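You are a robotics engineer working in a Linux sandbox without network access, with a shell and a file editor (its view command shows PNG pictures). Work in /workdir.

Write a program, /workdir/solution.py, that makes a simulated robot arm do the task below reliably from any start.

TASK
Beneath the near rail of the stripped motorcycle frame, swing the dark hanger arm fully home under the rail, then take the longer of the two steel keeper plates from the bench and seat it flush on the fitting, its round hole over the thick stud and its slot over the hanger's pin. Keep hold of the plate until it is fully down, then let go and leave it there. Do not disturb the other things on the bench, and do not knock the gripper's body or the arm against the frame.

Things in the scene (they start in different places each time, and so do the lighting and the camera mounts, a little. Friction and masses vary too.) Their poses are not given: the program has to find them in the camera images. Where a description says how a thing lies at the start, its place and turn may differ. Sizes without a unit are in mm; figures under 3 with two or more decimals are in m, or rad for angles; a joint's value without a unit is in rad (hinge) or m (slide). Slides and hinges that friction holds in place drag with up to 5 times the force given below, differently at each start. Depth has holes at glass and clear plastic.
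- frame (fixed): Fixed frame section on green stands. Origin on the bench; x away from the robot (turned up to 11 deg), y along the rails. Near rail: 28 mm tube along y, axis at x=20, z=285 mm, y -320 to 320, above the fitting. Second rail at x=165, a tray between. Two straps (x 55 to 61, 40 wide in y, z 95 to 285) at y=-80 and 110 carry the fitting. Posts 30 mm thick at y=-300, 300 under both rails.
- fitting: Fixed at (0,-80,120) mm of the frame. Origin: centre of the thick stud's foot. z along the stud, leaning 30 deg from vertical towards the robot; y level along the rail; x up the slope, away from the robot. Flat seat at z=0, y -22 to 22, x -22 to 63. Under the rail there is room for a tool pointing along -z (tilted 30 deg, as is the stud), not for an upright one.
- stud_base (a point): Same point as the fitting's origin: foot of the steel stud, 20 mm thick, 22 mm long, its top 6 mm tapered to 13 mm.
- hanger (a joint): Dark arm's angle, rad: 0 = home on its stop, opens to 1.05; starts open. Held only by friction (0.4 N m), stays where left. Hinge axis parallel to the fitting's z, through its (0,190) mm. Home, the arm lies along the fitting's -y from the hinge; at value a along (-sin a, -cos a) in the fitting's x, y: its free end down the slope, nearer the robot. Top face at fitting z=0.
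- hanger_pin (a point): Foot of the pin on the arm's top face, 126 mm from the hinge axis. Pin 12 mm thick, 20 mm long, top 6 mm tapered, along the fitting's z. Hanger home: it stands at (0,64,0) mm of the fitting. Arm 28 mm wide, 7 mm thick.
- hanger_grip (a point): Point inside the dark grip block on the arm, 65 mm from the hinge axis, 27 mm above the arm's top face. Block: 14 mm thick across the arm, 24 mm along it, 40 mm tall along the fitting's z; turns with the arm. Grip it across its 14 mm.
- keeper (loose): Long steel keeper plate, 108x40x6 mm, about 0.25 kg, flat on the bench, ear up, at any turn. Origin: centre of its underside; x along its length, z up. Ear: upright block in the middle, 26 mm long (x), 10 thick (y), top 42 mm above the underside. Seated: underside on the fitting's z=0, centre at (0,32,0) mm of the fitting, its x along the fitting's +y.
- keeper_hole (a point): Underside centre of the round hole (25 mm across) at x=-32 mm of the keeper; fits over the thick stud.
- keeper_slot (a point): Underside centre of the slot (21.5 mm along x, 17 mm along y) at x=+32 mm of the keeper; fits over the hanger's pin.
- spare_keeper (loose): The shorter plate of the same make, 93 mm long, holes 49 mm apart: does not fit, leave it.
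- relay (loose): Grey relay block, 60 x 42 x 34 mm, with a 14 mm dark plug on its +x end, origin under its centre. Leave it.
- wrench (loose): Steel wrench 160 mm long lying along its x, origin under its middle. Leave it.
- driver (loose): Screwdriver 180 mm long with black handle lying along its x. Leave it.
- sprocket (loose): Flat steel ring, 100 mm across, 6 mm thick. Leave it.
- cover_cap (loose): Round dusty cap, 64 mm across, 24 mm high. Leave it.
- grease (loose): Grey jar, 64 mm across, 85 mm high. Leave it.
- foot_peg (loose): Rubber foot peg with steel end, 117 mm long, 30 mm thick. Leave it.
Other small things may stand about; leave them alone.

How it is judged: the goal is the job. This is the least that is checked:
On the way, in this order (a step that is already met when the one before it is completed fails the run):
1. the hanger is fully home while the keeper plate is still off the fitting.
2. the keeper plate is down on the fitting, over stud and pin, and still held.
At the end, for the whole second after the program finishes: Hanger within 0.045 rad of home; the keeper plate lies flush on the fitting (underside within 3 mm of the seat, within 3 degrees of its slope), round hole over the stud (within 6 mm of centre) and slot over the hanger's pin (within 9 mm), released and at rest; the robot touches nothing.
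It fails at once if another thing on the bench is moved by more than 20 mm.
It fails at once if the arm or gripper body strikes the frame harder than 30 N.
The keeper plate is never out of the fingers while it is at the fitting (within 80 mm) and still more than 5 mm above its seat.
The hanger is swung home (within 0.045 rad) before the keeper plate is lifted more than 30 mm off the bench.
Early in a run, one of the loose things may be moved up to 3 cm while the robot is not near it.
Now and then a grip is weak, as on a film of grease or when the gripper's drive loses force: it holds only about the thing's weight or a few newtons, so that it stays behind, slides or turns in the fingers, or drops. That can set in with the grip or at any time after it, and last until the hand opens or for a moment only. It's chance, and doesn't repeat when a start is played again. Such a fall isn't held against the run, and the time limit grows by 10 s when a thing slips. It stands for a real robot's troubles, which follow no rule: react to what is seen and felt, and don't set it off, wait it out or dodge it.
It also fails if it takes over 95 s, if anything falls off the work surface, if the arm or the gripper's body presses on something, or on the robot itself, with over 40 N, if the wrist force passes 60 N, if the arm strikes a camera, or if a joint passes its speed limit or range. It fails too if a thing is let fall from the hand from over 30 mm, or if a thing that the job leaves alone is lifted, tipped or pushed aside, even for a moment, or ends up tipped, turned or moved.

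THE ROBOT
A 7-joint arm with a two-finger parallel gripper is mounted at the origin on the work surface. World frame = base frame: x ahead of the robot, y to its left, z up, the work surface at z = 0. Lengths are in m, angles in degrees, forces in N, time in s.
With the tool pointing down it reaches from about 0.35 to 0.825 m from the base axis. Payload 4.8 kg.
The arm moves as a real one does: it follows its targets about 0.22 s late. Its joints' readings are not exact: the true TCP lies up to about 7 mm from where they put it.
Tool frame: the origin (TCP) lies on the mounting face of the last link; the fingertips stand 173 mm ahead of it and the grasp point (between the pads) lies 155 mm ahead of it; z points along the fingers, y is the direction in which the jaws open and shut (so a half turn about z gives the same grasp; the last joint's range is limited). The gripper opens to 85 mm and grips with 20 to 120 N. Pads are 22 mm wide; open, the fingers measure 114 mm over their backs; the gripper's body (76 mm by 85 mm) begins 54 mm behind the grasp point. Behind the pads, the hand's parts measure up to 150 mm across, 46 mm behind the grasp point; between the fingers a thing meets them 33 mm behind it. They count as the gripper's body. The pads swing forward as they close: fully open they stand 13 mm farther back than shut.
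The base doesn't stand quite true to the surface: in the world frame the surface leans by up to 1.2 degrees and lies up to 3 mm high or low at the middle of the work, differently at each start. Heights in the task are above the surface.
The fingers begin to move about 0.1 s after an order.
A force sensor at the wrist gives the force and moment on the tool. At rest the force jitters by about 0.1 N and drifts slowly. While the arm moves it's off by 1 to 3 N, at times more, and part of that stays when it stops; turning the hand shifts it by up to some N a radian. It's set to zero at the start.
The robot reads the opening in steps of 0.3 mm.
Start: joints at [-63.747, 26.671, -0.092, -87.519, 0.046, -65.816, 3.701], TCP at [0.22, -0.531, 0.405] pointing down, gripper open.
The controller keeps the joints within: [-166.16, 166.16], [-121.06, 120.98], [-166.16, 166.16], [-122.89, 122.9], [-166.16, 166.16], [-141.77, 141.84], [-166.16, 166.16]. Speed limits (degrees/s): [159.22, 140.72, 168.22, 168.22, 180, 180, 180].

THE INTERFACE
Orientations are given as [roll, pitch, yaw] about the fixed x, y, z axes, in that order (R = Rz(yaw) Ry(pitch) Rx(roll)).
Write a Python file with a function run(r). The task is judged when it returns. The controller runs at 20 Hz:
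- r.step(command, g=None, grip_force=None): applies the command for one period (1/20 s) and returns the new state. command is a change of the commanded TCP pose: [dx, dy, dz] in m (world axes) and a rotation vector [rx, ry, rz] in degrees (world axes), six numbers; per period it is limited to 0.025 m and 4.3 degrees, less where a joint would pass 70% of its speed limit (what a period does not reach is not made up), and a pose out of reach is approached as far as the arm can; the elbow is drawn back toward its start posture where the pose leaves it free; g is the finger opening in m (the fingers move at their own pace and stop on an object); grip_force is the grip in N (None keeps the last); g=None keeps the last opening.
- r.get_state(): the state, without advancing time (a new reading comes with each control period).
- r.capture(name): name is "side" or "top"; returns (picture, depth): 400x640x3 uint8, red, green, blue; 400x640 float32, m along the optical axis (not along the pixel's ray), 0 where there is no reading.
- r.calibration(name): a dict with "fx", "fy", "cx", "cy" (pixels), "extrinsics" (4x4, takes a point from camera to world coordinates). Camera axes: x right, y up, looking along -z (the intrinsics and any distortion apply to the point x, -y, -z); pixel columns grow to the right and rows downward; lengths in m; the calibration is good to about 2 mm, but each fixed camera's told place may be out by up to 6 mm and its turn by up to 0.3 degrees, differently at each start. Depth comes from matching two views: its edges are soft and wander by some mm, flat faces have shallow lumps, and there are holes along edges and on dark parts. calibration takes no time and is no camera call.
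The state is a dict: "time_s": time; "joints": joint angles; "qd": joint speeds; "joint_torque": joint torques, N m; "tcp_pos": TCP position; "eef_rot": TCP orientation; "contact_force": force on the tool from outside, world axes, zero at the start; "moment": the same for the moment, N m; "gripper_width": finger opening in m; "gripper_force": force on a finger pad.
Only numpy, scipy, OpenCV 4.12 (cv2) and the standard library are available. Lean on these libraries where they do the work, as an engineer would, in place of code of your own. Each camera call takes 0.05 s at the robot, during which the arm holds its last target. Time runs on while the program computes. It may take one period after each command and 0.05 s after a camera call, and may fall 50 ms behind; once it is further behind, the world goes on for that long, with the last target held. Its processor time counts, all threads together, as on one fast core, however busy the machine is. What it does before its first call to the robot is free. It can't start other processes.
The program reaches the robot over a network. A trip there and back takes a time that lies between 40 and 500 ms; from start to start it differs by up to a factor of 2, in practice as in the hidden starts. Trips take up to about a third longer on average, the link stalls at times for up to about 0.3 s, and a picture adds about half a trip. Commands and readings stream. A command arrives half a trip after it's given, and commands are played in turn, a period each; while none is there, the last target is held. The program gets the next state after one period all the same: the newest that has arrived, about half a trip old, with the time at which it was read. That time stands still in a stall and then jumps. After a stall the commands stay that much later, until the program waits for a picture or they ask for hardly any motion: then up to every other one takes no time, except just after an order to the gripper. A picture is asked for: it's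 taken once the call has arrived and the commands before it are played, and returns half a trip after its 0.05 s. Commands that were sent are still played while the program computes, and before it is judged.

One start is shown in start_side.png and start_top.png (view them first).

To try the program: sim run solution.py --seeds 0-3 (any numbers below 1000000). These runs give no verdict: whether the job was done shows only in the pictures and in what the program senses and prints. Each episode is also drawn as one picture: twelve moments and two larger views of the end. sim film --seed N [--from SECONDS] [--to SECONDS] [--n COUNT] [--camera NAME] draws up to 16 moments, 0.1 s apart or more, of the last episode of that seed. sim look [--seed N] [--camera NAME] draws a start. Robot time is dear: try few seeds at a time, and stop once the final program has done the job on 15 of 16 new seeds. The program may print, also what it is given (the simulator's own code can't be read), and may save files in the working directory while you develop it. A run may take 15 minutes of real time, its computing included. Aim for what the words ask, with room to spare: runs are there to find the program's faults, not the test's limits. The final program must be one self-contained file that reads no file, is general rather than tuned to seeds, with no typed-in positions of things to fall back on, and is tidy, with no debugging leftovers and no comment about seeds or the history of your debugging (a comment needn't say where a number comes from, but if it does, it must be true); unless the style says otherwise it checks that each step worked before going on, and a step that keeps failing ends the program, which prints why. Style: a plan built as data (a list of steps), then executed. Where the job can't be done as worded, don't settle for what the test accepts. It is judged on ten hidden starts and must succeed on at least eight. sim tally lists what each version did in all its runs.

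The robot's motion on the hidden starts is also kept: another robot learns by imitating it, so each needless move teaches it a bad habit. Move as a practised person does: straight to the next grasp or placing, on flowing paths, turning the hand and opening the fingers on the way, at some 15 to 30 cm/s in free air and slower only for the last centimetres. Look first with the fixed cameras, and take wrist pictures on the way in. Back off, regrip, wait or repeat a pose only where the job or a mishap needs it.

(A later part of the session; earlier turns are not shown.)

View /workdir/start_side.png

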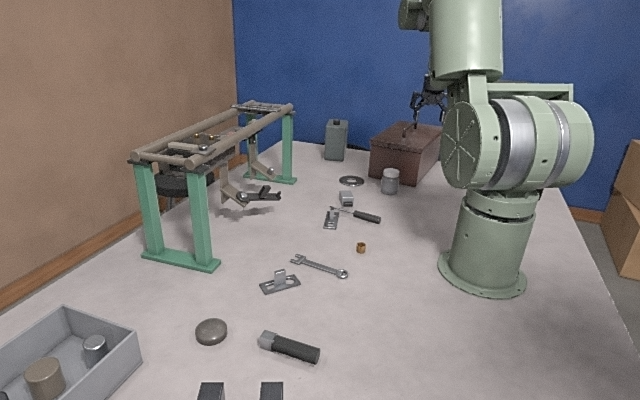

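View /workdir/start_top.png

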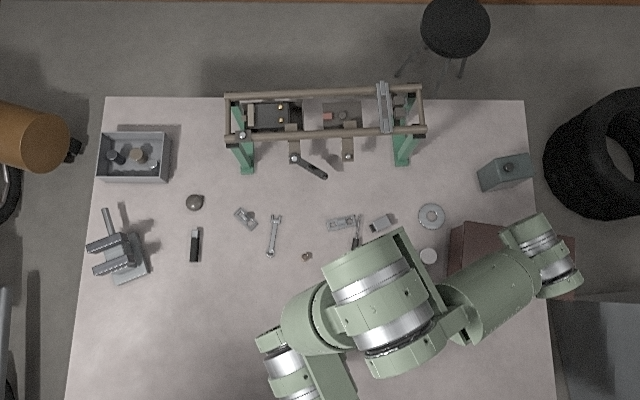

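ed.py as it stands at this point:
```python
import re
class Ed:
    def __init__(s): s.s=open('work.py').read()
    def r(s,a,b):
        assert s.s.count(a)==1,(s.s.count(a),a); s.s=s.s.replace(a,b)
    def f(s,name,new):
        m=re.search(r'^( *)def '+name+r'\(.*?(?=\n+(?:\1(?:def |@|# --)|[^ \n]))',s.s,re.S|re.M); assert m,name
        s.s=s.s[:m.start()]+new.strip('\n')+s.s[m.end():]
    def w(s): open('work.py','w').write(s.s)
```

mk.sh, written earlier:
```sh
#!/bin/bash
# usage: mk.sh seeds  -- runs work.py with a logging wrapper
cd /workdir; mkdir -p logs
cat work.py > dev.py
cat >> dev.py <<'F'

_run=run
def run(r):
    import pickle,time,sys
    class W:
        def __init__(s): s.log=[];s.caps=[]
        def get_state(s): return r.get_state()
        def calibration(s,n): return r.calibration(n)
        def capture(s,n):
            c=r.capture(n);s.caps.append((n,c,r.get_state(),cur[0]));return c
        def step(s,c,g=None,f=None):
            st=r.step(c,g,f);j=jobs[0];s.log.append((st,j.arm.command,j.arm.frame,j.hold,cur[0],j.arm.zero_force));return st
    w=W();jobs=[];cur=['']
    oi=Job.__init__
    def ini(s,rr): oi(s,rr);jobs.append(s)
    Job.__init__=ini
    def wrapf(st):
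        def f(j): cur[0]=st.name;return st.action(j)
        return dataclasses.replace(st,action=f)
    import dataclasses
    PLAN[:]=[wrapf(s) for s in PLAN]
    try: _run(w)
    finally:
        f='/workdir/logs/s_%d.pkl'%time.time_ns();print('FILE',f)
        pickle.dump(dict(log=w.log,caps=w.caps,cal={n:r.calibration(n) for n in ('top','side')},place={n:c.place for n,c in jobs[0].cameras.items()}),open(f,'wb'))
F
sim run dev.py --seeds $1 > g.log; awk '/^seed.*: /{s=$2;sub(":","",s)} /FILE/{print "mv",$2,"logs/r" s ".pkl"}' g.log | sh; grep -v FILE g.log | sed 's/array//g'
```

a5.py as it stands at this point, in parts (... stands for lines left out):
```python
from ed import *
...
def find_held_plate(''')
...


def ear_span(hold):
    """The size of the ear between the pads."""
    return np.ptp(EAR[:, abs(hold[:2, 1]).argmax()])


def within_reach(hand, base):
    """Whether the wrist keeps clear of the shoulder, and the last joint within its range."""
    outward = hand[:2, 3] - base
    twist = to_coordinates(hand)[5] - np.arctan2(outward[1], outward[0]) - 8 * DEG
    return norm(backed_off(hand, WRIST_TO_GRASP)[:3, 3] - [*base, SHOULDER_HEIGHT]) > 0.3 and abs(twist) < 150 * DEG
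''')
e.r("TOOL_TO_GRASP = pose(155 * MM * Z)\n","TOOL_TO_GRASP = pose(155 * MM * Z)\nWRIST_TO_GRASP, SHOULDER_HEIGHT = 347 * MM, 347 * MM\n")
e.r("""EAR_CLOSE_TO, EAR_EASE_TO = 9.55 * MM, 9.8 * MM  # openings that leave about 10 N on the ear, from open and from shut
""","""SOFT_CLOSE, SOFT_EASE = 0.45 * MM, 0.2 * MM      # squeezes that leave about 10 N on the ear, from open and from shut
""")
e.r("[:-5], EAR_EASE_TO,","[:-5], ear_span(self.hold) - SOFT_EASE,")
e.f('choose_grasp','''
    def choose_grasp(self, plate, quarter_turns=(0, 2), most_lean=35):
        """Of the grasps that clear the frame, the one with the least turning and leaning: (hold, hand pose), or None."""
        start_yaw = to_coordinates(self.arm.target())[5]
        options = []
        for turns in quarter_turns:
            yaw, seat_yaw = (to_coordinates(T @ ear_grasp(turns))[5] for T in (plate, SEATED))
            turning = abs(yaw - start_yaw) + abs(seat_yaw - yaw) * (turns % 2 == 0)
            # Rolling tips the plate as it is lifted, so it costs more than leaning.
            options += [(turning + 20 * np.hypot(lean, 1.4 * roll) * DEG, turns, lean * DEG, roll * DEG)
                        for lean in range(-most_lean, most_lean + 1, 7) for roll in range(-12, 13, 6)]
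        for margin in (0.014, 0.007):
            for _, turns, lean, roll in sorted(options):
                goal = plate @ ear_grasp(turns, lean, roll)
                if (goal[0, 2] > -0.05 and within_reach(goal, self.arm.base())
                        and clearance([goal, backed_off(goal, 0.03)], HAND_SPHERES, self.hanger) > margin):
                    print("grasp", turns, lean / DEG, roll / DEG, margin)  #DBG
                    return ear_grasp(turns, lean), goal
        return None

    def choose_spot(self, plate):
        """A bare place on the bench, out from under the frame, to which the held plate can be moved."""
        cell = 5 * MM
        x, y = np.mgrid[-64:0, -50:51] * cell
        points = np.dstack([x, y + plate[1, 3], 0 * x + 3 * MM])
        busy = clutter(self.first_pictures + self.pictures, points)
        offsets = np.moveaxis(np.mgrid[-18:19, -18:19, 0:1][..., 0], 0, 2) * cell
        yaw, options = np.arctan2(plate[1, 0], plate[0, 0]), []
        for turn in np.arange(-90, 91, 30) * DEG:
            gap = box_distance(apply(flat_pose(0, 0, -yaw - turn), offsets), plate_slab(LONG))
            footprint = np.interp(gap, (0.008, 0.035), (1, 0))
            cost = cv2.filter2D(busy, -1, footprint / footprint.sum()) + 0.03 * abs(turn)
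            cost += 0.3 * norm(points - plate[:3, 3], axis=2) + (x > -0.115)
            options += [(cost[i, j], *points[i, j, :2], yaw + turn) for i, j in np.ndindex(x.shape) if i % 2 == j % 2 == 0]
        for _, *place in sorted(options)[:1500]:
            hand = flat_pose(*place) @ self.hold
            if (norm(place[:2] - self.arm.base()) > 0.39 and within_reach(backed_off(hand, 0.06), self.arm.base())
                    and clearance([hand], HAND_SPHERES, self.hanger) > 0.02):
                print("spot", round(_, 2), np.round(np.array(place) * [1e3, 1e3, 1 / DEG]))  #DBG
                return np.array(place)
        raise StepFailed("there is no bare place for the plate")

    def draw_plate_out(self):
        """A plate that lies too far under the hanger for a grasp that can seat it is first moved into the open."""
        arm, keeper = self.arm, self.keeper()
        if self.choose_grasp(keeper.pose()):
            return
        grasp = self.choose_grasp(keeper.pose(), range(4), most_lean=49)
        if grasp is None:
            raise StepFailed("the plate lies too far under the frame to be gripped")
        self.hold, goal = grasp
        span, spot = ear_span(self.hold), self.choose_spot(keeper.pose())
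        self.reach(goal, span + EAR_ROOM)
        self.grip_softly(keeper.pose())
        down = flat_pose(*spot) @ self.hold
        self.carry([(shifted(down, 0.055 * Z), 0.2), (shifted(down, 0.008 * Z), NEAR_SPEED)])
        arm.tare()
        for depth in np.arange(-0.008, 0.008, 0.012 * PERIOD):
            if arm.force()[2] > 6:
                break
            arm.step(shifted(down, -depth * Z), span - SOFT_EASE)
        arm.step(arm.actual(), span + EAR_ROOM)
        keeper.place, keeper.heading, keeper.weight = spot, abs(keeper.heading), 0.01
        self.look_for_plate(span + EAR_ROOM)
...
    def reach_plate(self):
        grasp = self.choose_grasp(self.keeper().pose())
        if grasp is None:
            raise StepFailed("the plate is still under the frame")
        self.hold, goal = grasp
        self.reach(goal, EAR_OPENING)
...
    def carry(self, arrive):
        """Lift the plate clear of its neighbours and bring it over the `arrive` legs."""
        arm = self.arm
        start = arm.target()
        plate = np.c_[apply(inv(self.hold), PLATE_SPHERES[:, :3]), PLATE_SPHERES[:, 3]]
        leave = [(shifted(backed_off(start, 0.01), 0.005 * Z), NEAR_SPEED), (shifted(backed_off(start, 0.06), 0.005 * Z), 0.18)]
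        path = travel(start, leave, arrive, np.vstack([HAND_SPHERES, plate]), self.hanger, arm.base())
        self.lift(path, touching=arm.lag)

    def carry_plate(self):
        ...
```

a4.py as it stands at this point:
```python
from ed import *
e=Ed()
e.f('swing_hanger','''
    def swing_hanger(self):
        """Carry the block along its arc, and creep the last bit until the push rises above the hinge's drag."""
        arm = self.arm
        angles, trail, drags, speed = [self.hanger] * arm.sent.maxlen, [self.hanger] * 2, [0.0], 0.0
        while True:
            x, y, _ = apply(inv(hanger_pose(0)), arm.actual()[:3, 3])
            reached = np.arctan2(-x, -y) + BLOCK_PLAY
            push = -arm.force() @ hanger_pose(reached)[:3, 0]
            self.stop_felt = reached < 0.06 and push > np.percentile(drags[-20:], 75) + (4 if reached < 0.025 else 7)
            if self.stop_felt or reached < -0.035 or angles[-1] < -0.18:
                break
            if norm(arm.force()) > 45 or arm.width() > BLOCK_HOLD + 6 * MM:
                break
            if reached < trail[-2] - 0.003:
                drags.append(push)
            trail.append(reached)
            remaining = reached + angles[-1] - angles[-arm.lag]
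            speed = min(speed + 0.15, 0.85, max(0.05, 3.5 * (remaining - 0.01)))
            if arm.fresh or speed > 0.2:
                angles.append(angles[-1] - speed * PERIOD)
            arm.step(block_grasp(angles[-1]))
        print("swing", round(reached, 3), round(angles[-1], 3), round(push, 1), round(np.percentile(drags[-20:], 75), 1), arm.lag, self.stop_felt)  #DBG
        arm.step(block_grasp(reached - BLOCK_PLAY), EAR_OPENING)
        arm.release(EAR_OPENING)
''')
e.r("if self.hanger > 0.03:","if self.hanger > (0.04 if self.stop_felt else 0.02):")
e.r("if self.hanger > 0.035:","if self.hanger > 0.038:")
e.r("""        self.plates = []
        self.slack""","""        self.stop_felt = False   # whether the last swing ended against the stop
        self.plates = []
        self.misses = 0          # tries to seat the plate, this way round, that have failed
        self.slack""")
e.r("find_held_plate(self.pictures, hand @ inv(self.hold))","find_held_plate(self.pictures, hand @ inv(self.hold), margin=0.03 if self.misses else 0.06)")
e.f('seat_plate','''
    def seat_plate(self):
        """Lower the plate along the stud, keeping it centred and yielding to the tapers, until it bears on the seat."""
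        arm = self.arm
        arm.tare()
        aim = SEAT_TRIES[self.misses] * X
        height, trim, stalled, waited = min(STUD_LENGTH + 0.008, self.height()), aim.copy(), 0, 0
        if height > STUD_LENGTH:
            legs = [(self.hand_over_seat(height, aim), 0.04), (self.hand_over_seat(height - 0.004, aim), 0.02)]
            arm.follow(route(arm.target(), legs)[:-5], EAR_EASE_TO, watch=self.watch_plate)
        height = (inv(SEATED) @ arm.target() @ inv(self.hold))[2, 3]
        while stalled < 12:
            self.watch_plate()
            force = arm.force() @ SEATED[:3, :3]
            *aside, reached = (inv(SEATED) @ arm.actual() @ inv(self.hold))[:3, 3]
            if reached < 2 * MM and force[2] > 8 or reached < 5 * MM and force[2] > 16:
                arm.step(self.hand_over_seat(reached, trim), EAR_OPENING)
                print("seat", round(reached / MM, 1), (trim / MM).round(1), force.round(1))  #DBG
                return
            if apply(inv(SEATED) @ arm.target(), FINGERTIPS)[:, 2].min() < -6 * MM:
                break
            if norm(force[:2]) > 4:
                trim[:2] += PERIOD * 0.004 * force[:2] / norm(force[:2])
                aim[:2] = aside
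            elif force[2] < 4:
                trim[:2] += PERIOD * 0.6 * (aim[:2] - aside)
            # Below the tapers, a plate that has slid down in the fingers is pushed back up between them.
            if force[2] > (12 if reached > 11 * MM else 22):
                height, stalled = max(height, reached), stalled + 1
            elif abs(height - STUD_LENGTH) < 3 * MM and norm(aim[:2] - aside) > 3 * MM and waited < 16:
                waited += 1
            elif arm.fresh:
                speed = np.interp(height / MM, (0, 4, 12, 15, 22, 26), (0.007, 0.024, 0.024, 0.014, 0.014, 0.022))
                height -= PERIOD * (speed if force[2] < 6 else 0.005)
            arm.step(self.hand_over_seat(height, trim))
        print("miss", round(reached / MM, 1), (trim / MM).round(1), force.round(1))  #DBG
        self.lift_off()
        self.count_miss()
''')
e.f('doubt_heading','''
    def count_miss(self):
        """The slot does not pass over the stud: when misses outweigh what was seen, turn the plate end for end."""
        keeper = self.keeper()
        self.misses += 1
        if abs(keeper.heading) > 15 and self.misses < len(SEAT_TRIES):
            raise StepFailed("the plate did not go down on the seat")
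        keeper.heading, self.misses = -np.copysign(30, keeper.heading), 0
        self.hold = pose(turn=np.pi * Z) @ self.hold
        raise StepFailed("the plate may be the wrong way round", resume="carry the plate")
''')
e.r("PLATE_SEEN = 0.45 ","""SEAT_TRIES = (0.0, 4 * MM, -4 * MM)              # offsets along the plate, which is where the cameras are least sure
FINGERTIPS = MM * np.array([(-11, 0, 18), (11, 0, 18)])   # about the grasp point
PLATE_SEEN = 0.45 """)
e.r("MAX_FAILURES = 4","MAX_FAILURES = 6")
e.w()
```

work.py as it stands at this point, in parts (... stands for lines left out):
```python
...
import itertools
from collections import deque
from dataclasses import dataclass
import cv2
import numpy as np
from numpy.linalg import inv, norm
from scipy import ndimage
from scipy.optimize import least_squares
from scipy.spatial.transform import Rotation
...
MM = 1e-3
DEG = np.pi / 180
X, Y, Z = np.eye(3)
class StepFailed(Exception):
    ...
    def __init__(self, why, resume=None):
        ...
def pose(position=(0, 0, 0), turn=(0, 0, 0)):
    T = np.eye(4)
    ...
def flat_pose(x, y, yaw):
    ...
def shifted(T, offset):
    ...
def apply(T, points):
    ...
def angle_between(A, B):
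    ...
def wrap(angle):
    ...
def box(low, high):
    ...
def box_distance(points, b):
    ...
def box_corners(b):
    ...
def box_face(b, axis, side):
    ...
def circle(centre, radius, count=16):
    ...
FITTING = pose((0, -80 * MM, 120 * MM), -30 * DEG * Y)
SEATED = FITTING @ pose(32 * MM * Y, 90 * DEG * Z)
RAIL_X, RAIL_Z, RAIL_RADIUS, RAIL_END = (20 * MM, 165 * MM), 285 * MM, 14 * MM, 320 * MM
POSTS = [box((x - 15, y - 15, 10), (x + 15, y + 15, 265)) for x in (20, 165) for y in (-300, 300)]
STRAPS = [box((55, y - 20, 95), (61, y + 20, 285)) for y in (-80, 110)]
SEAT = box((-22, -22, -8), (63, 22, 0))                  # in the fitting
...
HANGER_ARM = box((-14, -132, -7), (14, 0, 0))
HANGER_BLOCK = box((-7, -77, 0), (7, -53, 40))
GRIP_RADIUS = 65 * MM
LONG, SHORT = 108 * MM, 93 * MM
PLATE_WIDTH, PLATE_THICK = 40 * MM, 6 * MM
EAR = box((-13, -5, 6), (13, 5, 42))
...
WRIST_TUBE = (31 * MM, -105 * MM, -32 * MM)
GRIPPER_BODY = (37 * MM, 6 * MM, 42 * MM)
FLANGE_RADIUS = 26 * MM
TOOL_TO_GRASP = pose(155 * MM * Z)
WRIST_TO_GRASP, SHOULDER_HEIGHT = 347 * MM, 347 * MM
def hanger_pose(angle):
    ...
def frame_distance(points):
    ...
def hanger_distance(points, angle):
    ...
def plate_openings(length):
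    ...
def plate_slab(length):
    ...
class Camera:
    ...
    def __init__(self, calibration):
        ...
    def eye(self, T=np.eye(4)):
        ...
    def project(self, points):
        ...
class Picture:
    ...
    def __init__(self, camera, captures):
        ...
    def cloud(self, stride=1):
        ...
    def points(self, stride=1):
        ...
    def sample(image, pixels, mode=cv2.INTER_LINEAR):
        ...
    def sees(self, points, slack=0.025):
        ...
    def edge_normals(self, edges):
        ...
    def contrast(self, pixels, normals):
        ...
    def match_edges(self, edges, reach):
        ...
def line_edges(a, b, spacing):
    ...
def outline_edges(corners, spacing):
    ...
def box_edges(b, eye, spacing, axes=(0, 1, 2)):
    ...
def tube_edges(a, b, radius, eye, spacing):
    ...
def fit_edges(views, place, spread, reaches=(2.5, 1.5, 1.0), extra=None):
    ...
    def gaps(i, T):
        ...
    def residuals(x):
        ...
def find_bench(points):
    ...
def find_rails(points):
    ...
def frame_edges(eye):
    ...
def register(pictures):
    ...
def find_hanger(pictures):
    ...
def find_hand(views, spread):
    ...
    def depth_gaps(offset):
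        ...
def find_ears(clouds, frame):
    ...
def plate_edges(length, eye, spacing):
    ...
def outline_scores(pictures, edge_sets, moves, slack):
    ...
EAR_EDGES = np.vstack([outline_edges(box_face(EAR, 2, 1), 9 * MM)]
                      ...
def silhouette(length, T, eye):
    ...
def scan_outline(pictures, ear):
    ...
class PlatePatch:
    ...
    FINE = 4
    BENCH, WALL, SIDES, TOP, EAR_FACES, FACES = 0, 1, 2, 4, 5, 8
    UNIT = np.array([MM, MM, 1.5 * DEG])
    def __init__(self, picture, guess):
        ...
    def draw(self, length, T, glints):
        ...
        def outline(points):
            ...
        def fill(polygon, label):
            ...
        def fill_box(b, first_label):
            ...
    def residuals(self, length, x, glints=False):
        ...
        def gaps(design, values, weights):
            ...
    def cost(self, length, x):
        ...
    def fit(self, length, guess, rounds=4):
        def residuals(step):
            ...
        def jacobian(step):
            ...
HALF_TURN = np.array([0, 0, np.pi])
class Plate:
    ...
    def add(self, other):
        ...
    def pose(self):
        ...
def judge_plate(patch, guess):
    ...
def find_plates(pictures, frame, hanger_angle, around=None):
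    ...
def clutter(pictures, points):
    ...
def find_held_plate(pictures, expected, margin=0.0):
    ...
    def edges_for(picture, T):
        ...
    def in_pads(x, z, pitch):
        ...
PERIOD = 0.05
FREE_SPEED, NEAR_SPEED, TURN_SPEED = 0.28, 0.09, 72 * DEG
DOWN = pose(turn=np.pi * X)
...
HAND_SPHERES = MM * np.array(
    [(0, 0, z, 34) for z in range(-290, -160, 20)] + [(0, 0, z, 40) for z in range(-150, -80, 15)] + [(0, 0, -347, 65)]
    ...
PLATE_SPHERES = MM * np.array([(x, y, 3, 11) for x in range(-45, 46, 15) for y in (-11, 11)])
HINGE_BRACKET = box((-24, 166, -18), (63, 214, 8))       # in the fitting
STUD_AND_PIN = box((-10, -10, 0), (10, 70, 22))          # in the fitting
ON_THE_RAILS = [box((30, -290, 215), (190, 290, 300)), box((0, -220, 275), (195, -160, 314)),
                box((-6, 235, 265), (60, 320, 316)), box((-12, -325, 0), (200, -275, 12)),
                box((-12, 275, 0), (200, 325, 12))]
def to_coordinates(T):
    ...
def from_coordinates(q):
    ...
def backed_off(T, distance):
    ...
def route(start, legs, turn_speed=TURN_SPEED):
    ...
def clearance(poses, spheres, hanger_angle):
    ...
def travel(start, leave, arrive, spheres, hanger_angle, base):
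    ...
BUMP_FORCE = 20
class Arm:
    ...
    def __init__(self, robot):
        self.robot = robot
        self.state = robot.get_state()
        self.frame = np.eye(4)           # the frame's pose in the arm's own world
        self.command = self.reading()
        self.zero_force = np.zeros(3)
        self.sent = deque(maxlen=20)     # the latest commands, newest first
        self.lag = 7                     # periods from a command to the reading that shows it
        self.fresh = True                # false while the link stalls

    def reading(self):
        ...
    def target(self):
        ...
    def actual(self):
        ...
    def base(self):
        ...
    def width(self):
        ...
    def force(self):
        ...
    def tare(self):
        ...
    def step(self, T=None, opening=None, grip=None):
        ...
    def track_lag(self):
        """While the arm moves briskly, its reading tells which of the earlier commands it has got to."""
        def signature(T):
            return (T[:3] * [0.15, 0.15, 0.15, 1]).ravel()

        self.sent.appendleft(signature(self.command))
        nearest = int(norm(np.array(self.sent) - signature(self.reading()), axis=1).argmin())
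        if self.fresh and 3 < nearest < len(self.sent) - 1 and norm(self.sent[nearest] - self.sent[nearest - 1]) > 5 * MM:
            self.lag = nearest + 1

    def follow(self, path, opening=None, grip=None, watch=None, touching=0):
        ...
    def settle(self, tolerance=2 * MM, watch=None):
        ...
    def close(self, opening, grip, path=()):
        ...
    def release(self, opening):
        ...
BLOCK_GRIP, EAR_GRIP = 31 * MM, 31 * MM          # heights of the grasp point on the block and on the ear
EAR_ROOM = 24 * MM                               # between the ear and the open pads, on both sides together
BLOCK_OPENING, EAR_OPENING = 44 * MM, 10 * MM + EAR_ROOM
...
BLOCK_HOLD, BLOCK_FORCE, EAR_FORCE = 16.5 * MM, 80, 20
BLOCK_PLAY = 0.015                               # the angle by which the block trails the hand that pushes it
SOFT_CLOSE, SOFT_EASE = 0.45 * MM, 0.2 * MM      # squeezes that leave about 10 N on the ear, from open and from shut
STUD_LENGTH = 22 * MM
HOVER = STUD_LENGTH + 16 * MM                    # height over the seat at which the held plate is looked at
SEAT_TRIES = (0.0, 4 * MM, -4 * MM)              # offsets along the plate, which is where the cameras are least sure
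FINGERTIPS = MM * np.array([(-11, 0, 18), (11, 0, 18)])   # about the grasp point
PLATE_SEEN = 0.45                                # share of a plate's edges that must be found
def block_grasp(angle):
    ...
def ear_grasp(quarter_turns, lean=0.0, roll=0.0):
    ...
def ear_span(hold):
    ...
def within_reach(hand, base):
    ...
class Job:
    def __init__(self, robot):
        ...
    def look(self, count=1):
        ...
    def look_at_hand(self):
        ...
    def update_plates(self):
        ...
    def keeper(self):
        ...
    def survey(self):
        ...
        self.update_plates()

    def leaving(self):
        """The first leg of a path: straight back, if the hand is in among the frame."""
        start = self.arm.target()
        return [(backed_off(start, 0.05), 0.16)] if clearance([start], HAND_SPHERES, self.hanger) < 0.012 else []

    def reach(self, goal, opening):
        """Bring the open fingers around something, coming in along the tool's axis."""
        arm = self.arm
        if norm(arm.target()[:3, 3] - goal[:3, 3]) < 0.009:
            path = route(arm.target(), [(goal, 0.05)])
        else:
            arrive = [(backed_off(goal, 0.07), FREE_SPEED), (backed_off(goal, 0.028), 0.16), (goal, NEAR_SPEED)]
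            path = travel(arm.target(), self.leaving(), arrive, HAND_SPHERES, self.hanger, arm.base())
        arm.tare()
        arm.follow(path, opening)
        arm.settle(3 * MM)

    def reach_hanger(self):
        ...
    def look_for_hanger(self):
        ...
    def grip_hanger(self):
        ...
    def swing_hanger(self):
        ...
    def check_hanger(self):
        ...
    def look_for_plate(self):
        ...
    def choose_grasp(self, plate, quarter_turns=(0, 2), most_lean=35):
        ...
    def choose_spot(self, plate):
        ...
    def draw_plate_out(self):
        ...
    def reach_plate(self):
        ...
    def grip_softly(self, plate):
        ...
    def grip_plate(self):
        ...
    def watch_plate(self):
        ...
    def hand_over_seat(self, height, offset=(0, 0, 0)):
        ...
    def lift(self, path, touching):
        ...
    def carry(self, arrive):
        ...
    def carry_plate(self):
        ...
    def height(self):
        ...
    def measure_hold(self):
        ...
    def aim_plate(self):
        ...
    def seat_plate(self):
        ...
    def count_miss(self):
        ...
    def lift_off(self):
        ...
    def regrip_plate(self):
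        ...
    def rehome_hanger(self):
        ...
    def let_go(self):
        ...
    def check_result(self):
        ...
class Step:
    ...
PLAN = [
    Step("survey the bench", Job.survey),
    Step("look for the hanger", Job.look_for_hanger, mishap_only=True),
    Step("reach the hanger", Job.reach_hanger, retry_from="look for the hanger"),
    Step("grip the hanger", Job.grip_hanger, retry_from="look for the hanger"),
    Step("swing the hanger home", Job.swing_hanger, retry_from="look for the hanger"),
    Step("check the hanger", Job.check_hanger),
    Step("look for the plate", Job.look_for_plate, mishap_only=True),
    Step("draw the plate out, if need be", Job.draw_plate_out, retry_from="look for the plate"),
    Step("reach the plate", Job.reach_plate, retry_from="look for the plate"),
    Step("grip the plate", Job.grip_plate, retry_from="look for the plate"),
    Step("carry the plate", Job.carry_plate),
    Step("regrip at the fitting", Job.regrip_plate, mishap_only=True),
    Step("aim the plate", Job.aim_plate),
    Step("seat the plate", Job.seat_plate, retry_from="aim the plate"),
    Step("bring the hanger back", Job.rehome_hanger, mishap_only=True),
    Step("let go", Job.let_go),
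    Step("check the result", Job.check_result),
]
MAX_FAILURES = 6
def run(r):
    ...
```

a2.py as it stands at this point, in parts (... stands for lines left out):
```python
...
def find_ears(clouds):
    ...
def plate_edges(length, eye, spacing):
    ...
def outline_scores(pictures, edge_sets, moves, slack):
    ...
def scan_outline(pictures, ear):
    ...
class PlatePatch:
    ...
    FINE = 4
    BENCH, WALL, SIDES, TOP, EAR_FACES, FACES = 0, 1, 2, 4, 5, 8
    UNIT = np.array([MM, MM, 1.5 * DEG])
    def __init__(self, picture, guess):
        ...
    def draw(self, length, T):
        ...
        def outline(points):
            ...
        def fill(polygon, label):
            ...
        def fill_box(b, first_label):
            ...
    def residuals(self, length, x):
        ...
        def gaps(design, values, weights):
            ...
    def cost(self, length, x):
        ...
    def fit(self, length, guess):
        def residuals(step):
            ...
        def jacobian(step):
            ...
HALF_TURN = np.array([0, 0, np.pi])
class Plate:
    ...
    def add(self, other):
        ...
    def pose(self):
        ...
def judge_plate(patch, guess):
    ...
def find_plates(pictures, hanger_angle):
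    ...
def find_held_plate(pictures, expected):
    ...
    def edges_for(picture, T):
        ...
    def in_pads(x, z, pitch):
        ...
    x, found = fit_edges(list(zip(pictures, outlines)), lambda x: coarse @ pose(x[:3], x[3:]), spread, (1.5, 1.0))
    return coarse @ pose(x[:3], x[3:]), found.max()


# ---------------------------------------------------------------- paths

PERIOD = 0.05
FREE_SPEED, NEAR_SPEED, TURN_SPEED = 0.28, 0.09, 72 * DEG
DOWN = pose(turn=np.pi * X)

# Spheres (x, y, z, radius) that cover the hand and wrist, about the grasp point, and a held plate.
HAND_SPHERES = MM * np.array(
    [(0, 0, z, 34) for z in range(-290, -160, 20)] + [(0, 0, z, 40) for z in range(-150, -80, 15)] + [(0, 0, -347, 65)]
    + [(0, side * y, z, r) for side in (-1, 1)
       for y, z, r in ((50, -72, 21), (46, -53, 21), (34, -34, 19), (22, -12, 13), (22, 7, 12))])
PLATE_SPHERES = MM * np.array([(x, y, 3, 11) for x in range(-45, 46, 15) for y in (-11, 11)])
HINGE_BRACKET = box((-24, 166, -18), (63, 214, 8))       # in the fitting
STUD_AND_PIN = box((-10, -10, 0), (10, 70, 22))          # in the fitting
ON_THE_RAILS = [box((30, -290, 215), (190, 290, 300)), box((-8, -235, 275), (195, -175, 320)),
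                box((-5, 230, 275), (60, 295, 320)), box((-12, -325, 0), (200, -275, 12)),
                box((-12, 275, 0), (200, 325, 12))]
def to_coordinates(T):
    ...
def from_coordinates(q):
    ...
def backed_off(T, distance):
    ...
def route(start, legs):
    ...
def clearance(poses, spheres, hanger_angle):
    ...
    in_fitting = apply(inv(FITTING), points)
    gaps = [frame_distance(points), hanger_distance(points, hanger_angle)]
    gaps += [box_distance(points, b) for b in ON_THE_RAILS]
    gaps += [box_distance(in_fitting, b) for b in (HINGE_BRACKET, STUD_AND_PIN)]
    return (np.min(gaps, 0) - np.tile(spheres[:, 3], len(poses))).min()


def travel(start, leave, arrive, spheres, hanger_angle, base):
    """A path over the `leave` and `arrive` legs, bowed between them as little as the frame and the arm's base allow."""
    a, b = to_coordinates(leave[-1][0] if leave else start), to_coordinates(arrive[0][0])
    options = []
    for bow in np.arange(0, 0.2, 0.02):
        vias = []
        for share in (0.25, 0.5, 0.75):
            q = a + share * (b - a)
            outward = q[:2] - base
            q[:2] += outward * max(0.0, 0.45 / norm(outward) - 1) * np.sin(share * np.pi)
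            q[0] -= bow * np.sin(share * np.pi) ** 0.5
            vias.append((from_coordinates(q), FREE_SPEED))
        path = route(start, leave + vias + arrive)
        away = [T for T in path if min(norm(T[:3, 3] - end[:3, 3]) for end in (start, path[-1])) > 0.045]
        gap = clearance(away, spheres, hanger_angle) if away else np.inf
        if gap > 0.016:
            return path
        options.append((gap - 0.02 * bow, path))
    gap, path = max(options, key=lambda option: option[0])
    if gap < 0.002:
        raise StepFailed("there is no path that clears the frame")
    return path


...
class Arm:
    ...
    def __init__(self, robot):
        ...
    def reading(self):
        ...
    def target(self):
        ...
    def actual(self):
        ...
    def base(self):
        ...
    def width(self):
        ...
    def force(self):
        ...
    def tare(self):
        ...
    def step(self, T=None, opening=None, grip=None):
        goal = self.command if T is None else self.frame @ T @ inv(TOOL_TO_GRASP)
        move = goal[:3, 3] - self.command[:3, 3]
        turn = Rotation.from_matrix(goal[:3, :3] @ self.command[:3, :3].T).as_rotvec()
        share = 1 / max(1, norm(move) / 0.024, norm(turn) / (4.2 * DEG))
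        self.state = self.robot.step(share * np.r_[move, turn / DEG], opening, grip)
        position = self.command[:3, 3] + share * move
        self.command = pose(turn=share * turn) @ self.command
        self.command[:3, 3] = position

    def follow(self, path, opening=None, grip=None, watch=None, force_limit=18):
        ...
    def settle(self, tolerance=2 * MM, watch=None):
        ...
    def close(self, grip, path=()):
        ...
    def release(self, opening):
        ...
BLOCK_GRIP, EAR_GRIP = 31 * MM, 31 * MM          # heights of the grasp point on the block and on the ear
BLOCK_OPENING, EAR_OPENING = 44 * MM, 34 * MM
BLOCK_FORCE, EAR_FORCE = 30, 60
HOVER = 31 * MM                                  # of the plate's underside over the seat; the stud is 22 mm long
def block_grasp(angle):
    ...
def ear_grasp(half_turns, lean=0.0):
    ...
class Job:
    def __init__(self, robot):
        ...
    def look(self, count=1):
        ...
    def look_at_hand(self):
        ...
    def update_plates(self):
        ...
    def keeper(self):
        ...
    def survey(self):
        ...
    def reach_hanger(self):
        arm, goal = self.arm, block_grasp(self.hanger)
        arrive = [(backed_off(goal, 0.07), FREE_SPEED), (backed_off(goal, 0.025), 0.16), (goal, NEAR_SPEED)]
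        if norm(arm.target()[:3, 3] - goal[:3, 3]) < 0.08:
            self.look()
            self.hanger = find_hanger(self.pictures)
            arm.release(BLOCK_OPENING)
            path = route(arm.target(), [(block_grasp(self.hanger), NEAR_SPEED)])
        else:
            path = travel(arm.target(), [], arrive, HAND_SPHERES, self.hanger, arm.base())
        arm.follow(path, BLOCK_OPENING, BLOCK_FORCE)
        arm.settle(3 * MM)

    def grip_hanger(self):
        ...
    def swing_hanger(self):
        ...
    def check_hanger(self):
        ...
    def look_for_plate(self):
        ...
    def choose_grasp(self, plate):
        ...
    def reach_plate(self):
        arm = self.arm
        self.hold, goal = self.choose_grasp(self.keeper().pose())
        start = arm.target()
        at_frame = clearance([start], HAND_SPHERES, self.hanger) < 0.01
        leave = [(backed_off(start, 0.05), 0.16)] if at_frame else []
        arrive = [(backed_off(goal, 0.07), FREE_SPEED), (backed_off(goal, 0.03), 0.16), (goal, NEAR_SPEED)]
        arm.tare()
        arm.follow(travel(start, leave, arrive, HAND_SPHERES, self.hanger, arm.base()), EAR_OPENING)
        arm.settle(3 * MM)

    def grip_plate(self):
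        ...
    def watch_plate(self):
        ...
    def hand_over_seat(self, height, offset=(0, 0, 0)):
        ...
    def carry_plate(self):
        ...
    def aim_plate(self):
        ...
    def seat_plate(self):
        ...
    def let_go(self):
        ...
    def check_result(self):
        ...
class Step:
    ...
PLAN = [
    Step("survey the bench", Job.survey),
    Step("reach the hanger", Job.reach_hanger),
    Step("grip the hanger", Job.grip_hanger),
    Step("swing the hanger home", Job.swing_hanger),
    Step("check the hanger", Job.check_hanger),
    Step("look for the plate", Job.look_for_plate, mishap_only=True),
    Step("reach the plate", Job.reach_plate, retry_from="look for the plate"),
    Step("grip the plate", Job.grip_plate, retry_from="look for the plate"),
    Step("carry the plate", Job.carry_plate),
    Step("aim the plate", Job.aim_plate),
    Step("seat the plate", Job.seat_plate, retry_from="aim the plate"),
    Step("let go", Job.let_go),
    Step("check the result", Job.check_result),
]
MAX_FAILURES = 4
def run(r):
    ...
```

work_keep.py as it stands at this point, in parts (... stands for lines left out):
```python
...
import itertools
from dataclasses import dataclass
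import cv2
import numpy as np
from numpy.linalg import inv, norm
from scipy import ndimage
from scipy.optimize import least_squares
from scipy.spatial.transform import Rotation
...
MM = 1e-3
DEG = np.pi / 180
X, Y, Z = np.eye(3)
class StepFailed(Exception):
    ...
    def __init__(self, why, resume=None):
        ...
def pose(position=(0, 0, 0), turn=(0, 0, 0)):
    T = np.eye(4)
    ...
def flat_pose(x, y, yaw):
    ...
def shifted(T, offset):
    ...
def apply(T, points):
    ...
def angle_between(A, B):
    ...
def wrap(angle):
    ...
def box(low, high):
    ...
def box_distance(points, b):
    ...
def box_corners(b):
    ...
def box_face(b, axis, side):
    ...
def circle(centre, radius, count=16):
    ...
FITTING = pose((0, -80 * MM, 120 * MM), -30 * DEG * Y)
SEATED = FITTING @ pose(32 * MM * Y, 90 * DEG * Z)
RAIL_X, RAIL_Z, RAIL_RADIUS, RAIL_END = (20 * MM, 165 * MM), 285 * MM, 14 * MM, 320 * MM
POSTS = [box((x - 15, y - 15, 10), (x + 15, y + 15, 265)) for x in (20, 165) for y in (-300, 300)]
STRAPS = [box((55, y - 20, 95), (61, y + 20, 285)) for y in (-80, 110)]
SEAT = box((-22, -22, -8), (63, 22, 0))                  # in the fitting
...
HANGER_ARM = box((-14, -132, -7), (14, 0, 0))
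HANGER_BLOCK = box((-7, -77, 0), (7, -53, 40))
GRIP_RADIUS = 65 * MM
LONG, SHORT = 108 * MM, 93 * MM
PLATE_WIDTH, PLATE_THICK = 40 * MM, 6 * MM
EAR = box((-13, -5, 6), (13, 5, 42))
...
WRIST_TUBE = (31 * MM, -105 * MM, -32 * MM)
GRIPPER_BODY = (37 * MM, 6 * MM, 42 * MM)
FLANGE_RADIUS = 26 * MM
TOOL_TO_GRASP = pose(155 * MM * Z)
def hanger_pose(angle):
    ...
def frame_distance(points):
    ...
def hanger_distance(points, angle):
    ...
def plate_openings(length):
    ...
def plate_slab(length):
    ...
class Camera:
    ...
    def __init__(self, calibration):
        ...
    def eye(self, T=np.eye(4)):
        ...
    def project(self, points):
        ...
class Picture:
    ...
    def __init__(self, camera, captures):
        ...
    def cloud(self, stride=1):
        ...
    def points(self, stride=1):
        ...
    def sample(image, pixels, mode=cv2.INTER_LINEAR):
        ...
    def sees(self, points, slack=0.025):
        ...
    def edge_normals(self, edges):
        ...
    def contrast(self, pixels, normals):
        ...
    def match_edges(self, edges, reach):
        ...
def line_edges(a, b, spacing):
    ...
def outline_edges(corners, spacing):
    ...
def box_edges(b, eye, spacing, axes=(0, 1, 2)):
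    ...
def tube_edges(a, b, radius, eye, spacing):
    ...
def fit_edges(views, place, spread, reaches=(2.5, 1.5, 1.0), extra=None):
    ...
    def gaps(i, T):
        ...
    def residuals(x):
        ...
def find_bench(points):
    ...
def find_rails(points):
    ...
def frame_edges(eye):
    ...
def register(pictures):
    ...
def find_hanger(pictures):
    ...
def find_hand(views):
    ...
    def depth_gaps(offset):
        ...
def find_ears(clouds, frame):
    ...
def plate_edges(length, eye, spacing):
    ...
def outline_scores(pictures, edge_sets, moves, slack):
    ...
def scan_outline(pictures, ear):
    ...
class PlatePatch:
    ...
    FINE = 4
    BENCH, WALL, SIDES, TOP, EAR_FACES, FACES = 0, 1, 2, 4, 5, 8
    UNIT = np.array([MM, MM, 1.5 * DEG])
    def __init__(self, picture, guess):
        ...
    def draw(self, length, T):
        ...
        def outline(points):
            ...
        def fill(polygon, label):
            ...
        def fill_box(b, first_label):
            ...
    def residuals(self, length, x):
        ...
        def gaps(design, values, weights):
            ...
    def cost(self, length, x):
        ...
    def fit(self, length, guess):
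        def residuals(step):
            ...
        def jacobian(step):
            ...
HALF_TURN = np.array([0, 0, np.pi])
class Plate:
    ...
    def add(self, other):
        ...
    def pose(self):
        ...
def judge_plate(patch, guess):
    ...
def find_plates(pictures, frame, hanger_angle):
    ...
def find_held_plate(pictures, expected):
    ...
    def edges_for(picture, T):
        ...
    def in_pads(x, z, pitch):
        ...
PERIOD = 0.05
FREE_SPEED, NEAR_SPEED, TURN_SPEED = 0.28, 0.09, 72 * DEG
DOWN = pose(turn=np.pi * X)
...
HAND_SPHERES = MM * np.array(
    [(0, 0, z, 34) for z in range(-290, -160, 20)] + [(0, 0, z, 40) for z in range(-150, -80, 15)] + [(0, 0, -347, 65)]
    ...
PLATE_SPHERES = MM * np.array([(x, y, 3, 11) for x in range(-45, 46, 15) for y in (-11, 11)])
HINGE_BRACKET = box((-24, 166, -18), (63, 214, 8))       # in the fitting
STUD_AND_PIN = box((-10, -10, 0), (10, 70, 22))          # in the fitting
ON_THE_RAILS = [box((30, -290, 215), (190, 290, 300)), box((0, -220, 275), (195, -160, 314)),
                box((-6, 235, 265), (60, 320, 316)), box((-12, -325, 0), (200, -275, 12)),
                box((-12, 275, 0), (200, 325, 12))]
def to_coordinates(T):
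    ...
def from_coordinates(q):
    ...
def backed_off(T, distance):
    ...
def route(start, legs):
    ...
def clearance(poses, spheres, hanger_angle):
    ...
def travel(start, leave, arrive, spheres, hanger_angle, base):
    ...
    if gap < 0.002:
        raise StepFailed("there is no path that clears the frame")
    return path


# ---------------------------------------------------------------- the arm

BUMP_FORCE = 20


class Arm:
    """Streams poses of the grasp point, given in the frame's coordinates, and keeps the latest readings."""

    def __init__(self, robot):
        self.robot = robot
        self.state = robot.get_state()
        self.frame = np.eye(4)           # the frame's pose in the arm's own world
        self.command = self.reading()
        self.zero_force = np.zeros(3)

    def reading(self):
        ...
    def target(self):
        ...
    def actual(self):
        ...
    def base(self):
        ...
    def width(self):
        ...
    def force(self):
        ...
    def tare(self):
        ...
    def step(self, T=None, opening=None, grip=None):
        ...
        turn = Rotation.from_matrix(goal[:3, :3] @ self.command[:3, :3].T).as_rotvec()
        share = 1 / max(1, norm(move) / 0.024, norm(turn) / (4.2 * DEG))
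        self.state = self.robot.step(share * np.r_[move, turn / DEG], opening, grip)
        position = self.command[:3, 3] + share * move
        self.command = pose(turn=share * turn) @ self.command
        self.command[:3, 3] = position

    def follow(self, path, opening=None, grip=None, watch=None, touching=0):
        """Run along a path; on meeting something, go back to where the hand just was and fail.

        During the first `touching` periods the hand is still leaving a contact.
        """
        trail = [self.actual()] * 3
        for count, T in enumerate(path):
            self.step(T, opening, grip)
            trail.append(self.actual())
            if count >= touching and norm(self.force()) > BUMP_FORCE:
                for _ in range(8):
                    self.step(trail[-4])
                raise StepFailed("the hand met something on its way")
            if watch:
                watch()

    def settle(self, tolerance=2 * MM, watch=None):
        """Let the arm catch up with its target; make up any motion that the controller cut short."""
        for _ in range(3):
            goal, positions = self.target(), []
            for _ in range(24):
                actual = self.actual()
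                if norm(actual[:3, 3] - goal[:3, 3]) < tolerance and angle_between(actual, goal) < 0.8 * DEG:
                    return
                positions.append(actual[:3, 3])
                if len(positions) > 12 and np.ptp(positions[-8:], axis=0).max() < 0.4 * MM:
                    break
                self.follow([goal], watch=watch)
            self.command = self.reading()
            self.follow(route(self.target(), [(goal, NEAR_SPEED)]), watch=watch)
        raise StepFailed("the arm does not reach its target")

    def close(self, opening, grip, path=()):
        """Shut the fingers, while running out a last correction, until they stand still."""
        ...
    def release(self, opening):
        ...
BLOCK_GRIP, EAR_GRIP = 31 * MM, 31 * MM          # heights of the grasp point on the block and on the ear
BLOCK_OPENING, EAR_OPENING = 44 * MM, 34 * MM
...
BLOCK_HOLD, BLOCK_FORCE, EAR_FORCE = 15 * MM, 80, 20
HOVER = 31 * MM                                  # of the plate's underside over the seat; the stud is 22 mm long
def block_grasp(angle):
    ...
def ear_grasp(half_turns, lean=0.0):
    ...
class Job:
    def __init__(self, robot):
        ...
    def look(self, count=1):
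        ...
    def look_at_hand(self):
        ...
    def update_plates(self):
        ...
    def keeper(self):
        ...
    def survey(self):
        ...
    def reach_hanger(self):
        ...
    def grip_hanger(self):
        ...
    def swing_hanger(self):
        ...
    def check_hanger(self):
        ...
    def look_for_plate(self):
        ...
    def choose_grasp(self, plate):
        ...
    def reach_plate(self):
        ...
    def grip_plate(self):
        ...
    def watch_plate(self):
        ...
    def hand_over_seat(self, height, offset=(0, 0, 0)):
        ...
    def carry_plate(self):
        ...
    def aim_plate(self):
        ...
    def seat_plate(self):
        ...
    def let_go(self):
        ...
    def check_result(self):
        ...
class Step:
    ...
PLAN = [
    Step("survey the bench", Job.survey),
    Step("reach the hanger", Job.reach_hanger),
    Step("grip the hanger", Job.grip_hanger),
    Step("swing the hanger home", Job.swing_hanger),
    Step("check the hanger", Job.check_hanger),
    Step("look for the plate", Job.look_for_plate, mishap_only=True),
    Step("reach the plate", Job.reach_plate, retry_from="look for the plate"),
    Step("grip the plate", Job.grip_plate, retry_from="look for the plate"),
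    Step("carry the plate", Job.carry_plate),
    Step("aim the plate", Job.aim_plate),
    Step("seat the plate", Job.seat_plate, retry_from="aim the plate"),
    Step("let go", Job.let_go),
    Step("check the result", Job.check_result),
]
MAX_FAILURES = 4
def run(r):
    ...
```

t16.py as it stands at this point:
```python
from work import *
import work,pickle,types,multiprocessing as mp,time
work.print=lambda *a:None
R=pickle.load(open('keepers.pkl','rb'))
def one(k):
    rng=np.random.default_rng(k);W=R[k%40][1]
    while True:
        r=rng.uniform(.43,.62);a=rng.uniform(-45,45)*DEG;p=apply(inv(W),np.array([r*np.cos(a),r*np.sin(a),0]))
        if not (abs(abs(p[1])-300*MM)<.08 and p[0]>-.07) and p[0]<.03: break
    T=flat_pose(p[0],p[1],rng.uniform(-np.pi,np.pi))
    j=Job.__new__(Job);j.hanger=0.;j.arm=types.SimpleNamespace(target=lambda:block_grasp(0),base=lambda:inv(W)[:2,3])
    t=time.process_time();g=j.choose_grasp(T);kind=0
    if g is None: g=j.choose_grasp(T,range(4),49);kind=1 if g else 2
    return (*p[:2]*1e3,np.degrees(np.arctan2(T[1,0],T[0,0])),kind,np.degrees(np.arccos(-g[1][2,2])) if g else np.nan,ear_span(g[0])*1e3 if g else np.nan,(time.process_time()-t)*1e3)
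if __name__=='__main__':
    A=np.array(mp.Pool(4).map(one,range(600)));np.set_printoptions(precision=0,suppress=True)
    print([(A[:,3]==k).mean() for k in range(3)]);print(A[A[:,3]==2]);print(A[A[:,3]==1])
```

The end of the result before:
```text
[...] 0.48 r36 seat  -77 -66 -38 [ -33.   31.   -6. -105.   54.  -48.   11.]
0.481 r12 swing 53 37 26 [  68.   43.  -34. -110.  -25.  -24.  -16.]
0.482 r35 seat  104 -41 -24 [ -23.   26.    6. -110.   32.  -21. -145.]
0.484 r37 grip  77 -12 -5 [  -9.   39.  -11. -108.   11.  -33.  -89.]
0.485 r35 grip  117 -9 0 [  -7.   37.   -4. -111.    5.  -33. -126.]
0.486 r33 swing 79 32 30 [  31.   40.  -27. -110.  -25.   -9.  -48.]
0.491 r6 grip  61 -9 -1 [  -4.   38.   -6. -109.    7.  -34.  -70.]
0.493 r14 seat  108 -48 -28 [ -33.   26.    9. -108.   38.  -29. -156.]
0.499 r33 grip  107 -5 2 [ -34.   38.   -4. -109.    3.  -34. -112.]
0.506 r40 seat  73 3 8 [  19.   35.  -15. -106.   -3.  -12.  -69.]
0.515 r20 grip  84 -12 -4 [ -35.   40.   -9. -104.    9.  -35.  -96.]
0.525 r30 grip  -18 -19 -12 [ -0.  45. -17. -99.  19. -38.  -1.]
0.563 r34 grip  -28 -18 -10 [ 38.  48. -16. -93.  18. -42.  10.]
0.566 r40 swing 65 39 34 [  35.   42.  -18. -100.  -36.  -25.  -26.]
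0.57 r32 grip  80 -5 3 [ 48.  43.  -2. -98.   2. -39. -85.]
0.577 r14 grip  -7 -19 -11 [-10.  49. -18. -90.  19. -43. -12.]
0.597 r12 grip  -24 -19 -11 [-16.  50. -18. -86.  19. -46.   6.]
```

```bash
cd /workdir && cat > a6.py <<'F'
from ed import *
e=Ed()
e.f('within_reach','''
def within_reach(hand, base):
    """Whether the wrist keeps clear of the shoulder, and the last joint within its range.

    With the wrist drawn in, the elbow swings aside, which uses up some of that range.
    """
    wrist = backed_off(hand, WRIST_TO_GRASP)[:3, 3] - [*base, SHOULDER_HEIGHT]
    twist = to_coordinates(hand)[5] - np.arctan2(wrist[1], wrist[0])
    most = 115 * DEG if norm(wrist) < 0.4 or is_leaning(hand) else 140 * DEG
    return norm(wrist) > 0.3 and -158 * DEG < twist < most
''')
e.r('''def within_reach(''','''def is_leaning(hand):
    return -hand[2, 2] < np.cos(20 * DEG)


def within_reach(''')
e.r('''            turning = abs(yaw - start_yaw) + abs(seat_yaw - yaw) * (turns % 2 == 0)
''','''            effort = abs(yaw - start_yaw) + 20 * (turns == self.unreached)
            if turns % 2 == 0:
                effort += abs(seat_yaw - yaw) + 5 * (not within_reach(SEATED @ ear_grasp(turns), self.arm.base()))
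''')
e.r("[(turning + 20 *","[(effort + 20 *")
e.r("return ear_grasp(turns, lean), goal","return turns, ear_grasp(turns, lean), goal")
e.r("one with the least turning and leaning: (hold, hand pose), or None.","least awkward: (quarter turns, hold, hand pose), or None.")
e.r('''        self.hold, goal = grasp
        span, spot = ear_span(self.hold), self.choose_spot(keeper.pose())
        self.reach(goal, span + EAR_ROOM)
''','''        spot = self.choose_spot(keeper.pose(), grasp[1])
        self.reach_ear(*grasp)
        span = ear_span(self.hold)
''')
e.r("def choose_spot(self, plate):","def choose_spot(self, plate, hold):")
e.r("hand = flat_pose(*place) @ self.hold","hand = flat_pose(*place) @ hold")
e.r("to which the held plate can be moved","to which the plate can be moved")
e.r('''        self.hold, goal = grasp
        self.reach(goal, EAR_OPENING)
''','''        self.reach_ear(*grasp)
''')
e.r('''    def draw_plate_out(''','''    def reach_ear(self, quarter_turns, hold, goal):
        self.unreached, self.hold = quarter_turns, hold
        self.reach(goal, ear_span(hold) + EAR_ROOM, careful=is_leaning(goal))
        self.unreached = None

    def draw_plate_out(''')
e.r("        self.misses = 0 ","        self.unreached = None    # the way round of a grasp that the arm did not get to\n        self.misses = 0 ")
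e.r("def reach(self, goal, opening):","def reach(self, goal, opening, careful=False):")
e.r("HAND_SPHERES, self.hanger, arm.base())\n        arm.tare()","HAND_SPHERES, self.hanger, arm.base(), careful)\n        arm.tare()")
e.r("        path = travel(start, leave, arrive, np.vstack([HAND_SPHERES, plate]), self.hanger, arm.base())\n",
"        path = travel(start, leave, arrive, np.vstack([HAND_SPHERES, plate]), self.hanger, arm.base(), is_leaning(start))\n")
e.r("hanger_angle, base):\n    \"\"\"A path","hanger_angle, base, careful):\n    \"\"\"A path")
e.r("path = route(start, leave + vias + arrive)","path = route(start, leave + vias + arrive, CAREFUL_TURN_SPEED if careful else TURN_SPEED)")
e.r("FREE_SPEED, NEAR_SPEED, TURN_SPEED = 0.28, 0.09, 72 * DEG\n","FREE_SPEED, NEAR_SPEED, TURN_SPEED = 0.28, 0.09, 72 * DEG\nCAREFUL_TURN_SPEED = 42 * DEG    # with the wrist nearly straight, its joints turn much faster than the hand\n")
e.r("BUMP_FORCE = 20\n","BUMP_FORCE = 20\nJOINT_SPEEDS = np.array([159.22, 140.72, 168.22, 168.22, 180, 180, 180])\n\n\ndef signature(T):\n    \"\"\"A pose as a vector whose distances tell roughly how far the hand's parts move.\"\"\"\n    return (T[:3] * [0.15, 0.15, 0.15, 1]).ravel()\n")
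e.r('''        def signature(T):
            return (T[:3] * [0.15, 0.15, 0.15, 1]).ravel()

''','')
e.r('''        self.fresh = True                # false while the link stalls
''','''        self.fresh = True                # false while the link stalls
        self.strained = 0                # readings in a row with a joint so fast that the controller cuts motion short
''')
e.r('''        position = self.command[:3, 3] + share * move
''','''        self.strained = self.strained + self.fresh if (np.abs(self.state["qd"]) / JOINT_SPEEDS).max() > 0.645 else 0
        position = self.command[:3, 3] + share * move
''')
e.f('follow','''
    def follow(self, path, opening=None, grip=None, watch=None, touching=0):
        """Run along a path; on meeting something, go back to where the hand just was and fail.

        During the first `touching` periods the hand is still leaving a contact.
        """
        trail, ahead = [self.actual()] * 3, deque(path)
        while ahead:
            self.step(ahead.popleft(), opening, grip)
            trail.append(self.actual())
            if len(trail) - 3 > touching and norm(self.force()) > BUMP_FORCE:
                for _ in range(8):
                    self.step(trail[-4])
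                raise StepFailed("the hand met something on its way")
            if watch:
                watch()
            if self.strained >= 3:
                ahead = deque(self.rejoin(path))

    def rejoin(self, path):
        """Motion has been lost: come to rest, and return the rest of the path from where the hand is, more slowly."""
        for _ in range(self.lag + 3):
            self.step()
        self.command, self.strained = self.reading(), 0
        nearest = norm([signature(T) - signature(self.target()) for T in path], axis=1).argmin()
        rest = path[nearest:][::-3][::-1]
        print("rejoin", nearest, len(path))  #DBG
        return route(self.target(), [(T, 0.07 if i > len(rest) - 4 else 0.13) for i, T in enumerate(rest)], 30 * DEG)
''')
e.w()
F
python3 a6.py; sed -i 's/j.hanger=0.;/j.hanger=0.;j.unreached=None;/; s/g\[1\]\[2,2\]/g[2][2,2]/; s/ear_span(g\[0\])/ear_span(g[1])/' t16.py; OMP_NUM_THREADS=1 python3 t16.py | head -22;  ./mk.sh 42 | grep -v 'drawn\|printed'; ls -t pics | head -2
```

```text
[np.float64(0.9216666666666666), np.float64(0.055), np.float64(0.023333333333333334)]
[[  11. -108.    7.    2.   nan   nan  243.]
 [  24.  -34. -156.    2.   nan   nan  286.]
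 [  13.   -7.   64.    2.   nan   nan  268.]
 [   5.  -51.  -40.    2.   nan   nan  190.]
 [  15.  -42.  151.    2.   nan   nan  169.]
 [  -2.  113.   36.    2.   nan   nan  207.]
 [  21.   94. -178.    2.   nan   nan  334.]
 [ -12.   54.  -36.    2.   nan   nan  191.]
 [  20.  -68.  -65.    2.   nan   nan  221.]
 [  10.  -61. -112.    2.   nan   nan  208.]
 [  27.   35. -106.    2.   nan   nan  279.]
 [  23.  -96. -153.    2.   nan   nan  212.]
 [  21.  109.   14.    2.   nan   nan  191.]
 [  23.   -6.   64.    2.   nan   nan  209.]]
[[ -14.  -44.  -47.    1.   49.   26.  264.]
 [ -35.    0.   73.    1.   24.   26.  157.]
 [ -47.  -19.   95.    1.   21.   26.  115.]
 [  -8.  123.  -13.    1.   49.   10.  145.]
 [ -25.  113.  -92.    1.   42.   26.  151.]
 [ -47.  138. -118.    1.   21.   26.  114.]
 [ -23.   82.  -76.    1.   37.   26.  132.]
seed 42: ran (31.56 s, 1.03 s of it while the program computed)
  peaks (forces smoothed over 0.04 s; joint_speed as a share of its limit): {'wrist_N': 26.8, 'joint_speed': 0.63}
    [0.00] survey the bench
    frame [0.577 0.078 0.006] hanger 0.544
    plates [(([-165. , -299.2,    4.6]), -179, 26), (([-24.9,   3.7,  71.8]), 91, 22)]
    [1.03] reach the hanger
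    [4.84] grip the hanger
    hand [5.3 3.9 1.8] [0.74 0.86] 127
    [5.78] swing the hanger home
    swing 0.016 -0.126 19.0 14.0 8 True
    [9.13] check the hanger
    hand [ 0.5 -0.9 -0.2] [0.79 0.85] 118
    hanger 0.021
    plates [(([-16.6, -16.9,  71.8]), 232, 42), (([-165. , -299.2,    4.6]), -179, 26)]
    [9.72] draw the plate out, if need be
    grasp 3 -35.0 0.0 0.014
    spot 0.17 [-140.  -87.   42.]
    plates [(([-137. ,  -86.6,   43.2]), 378, 69), (([-165. , -299.2,    4.6]), -179, 26)]
    [19.78] reach the plate
    grasp 2 0.0 0.0 0.014
    [22.34] grip the plate
    [22.89] carry the plate
    [25.34] aim the plate
    hand [ 0.4 -0.9  1.7] [0.   0.86] 122
    held [ 0.4  0.5 -1.3] [-0.1  0.2  0.4] 0.84
    [25.80] seat the plate
    seat -1.1 [0.3 0.8 0. ] [ 2.1 -1.6 23.2]
    [28.50] let go
    [29.69] check the result
    end [-0.2  2.7  0.6] [-0.  -0.7  0.1] 0.86 -0.003
    The hanger is home and the plate is seated.
1 run
film_65_42.png
part_0_42.png
```

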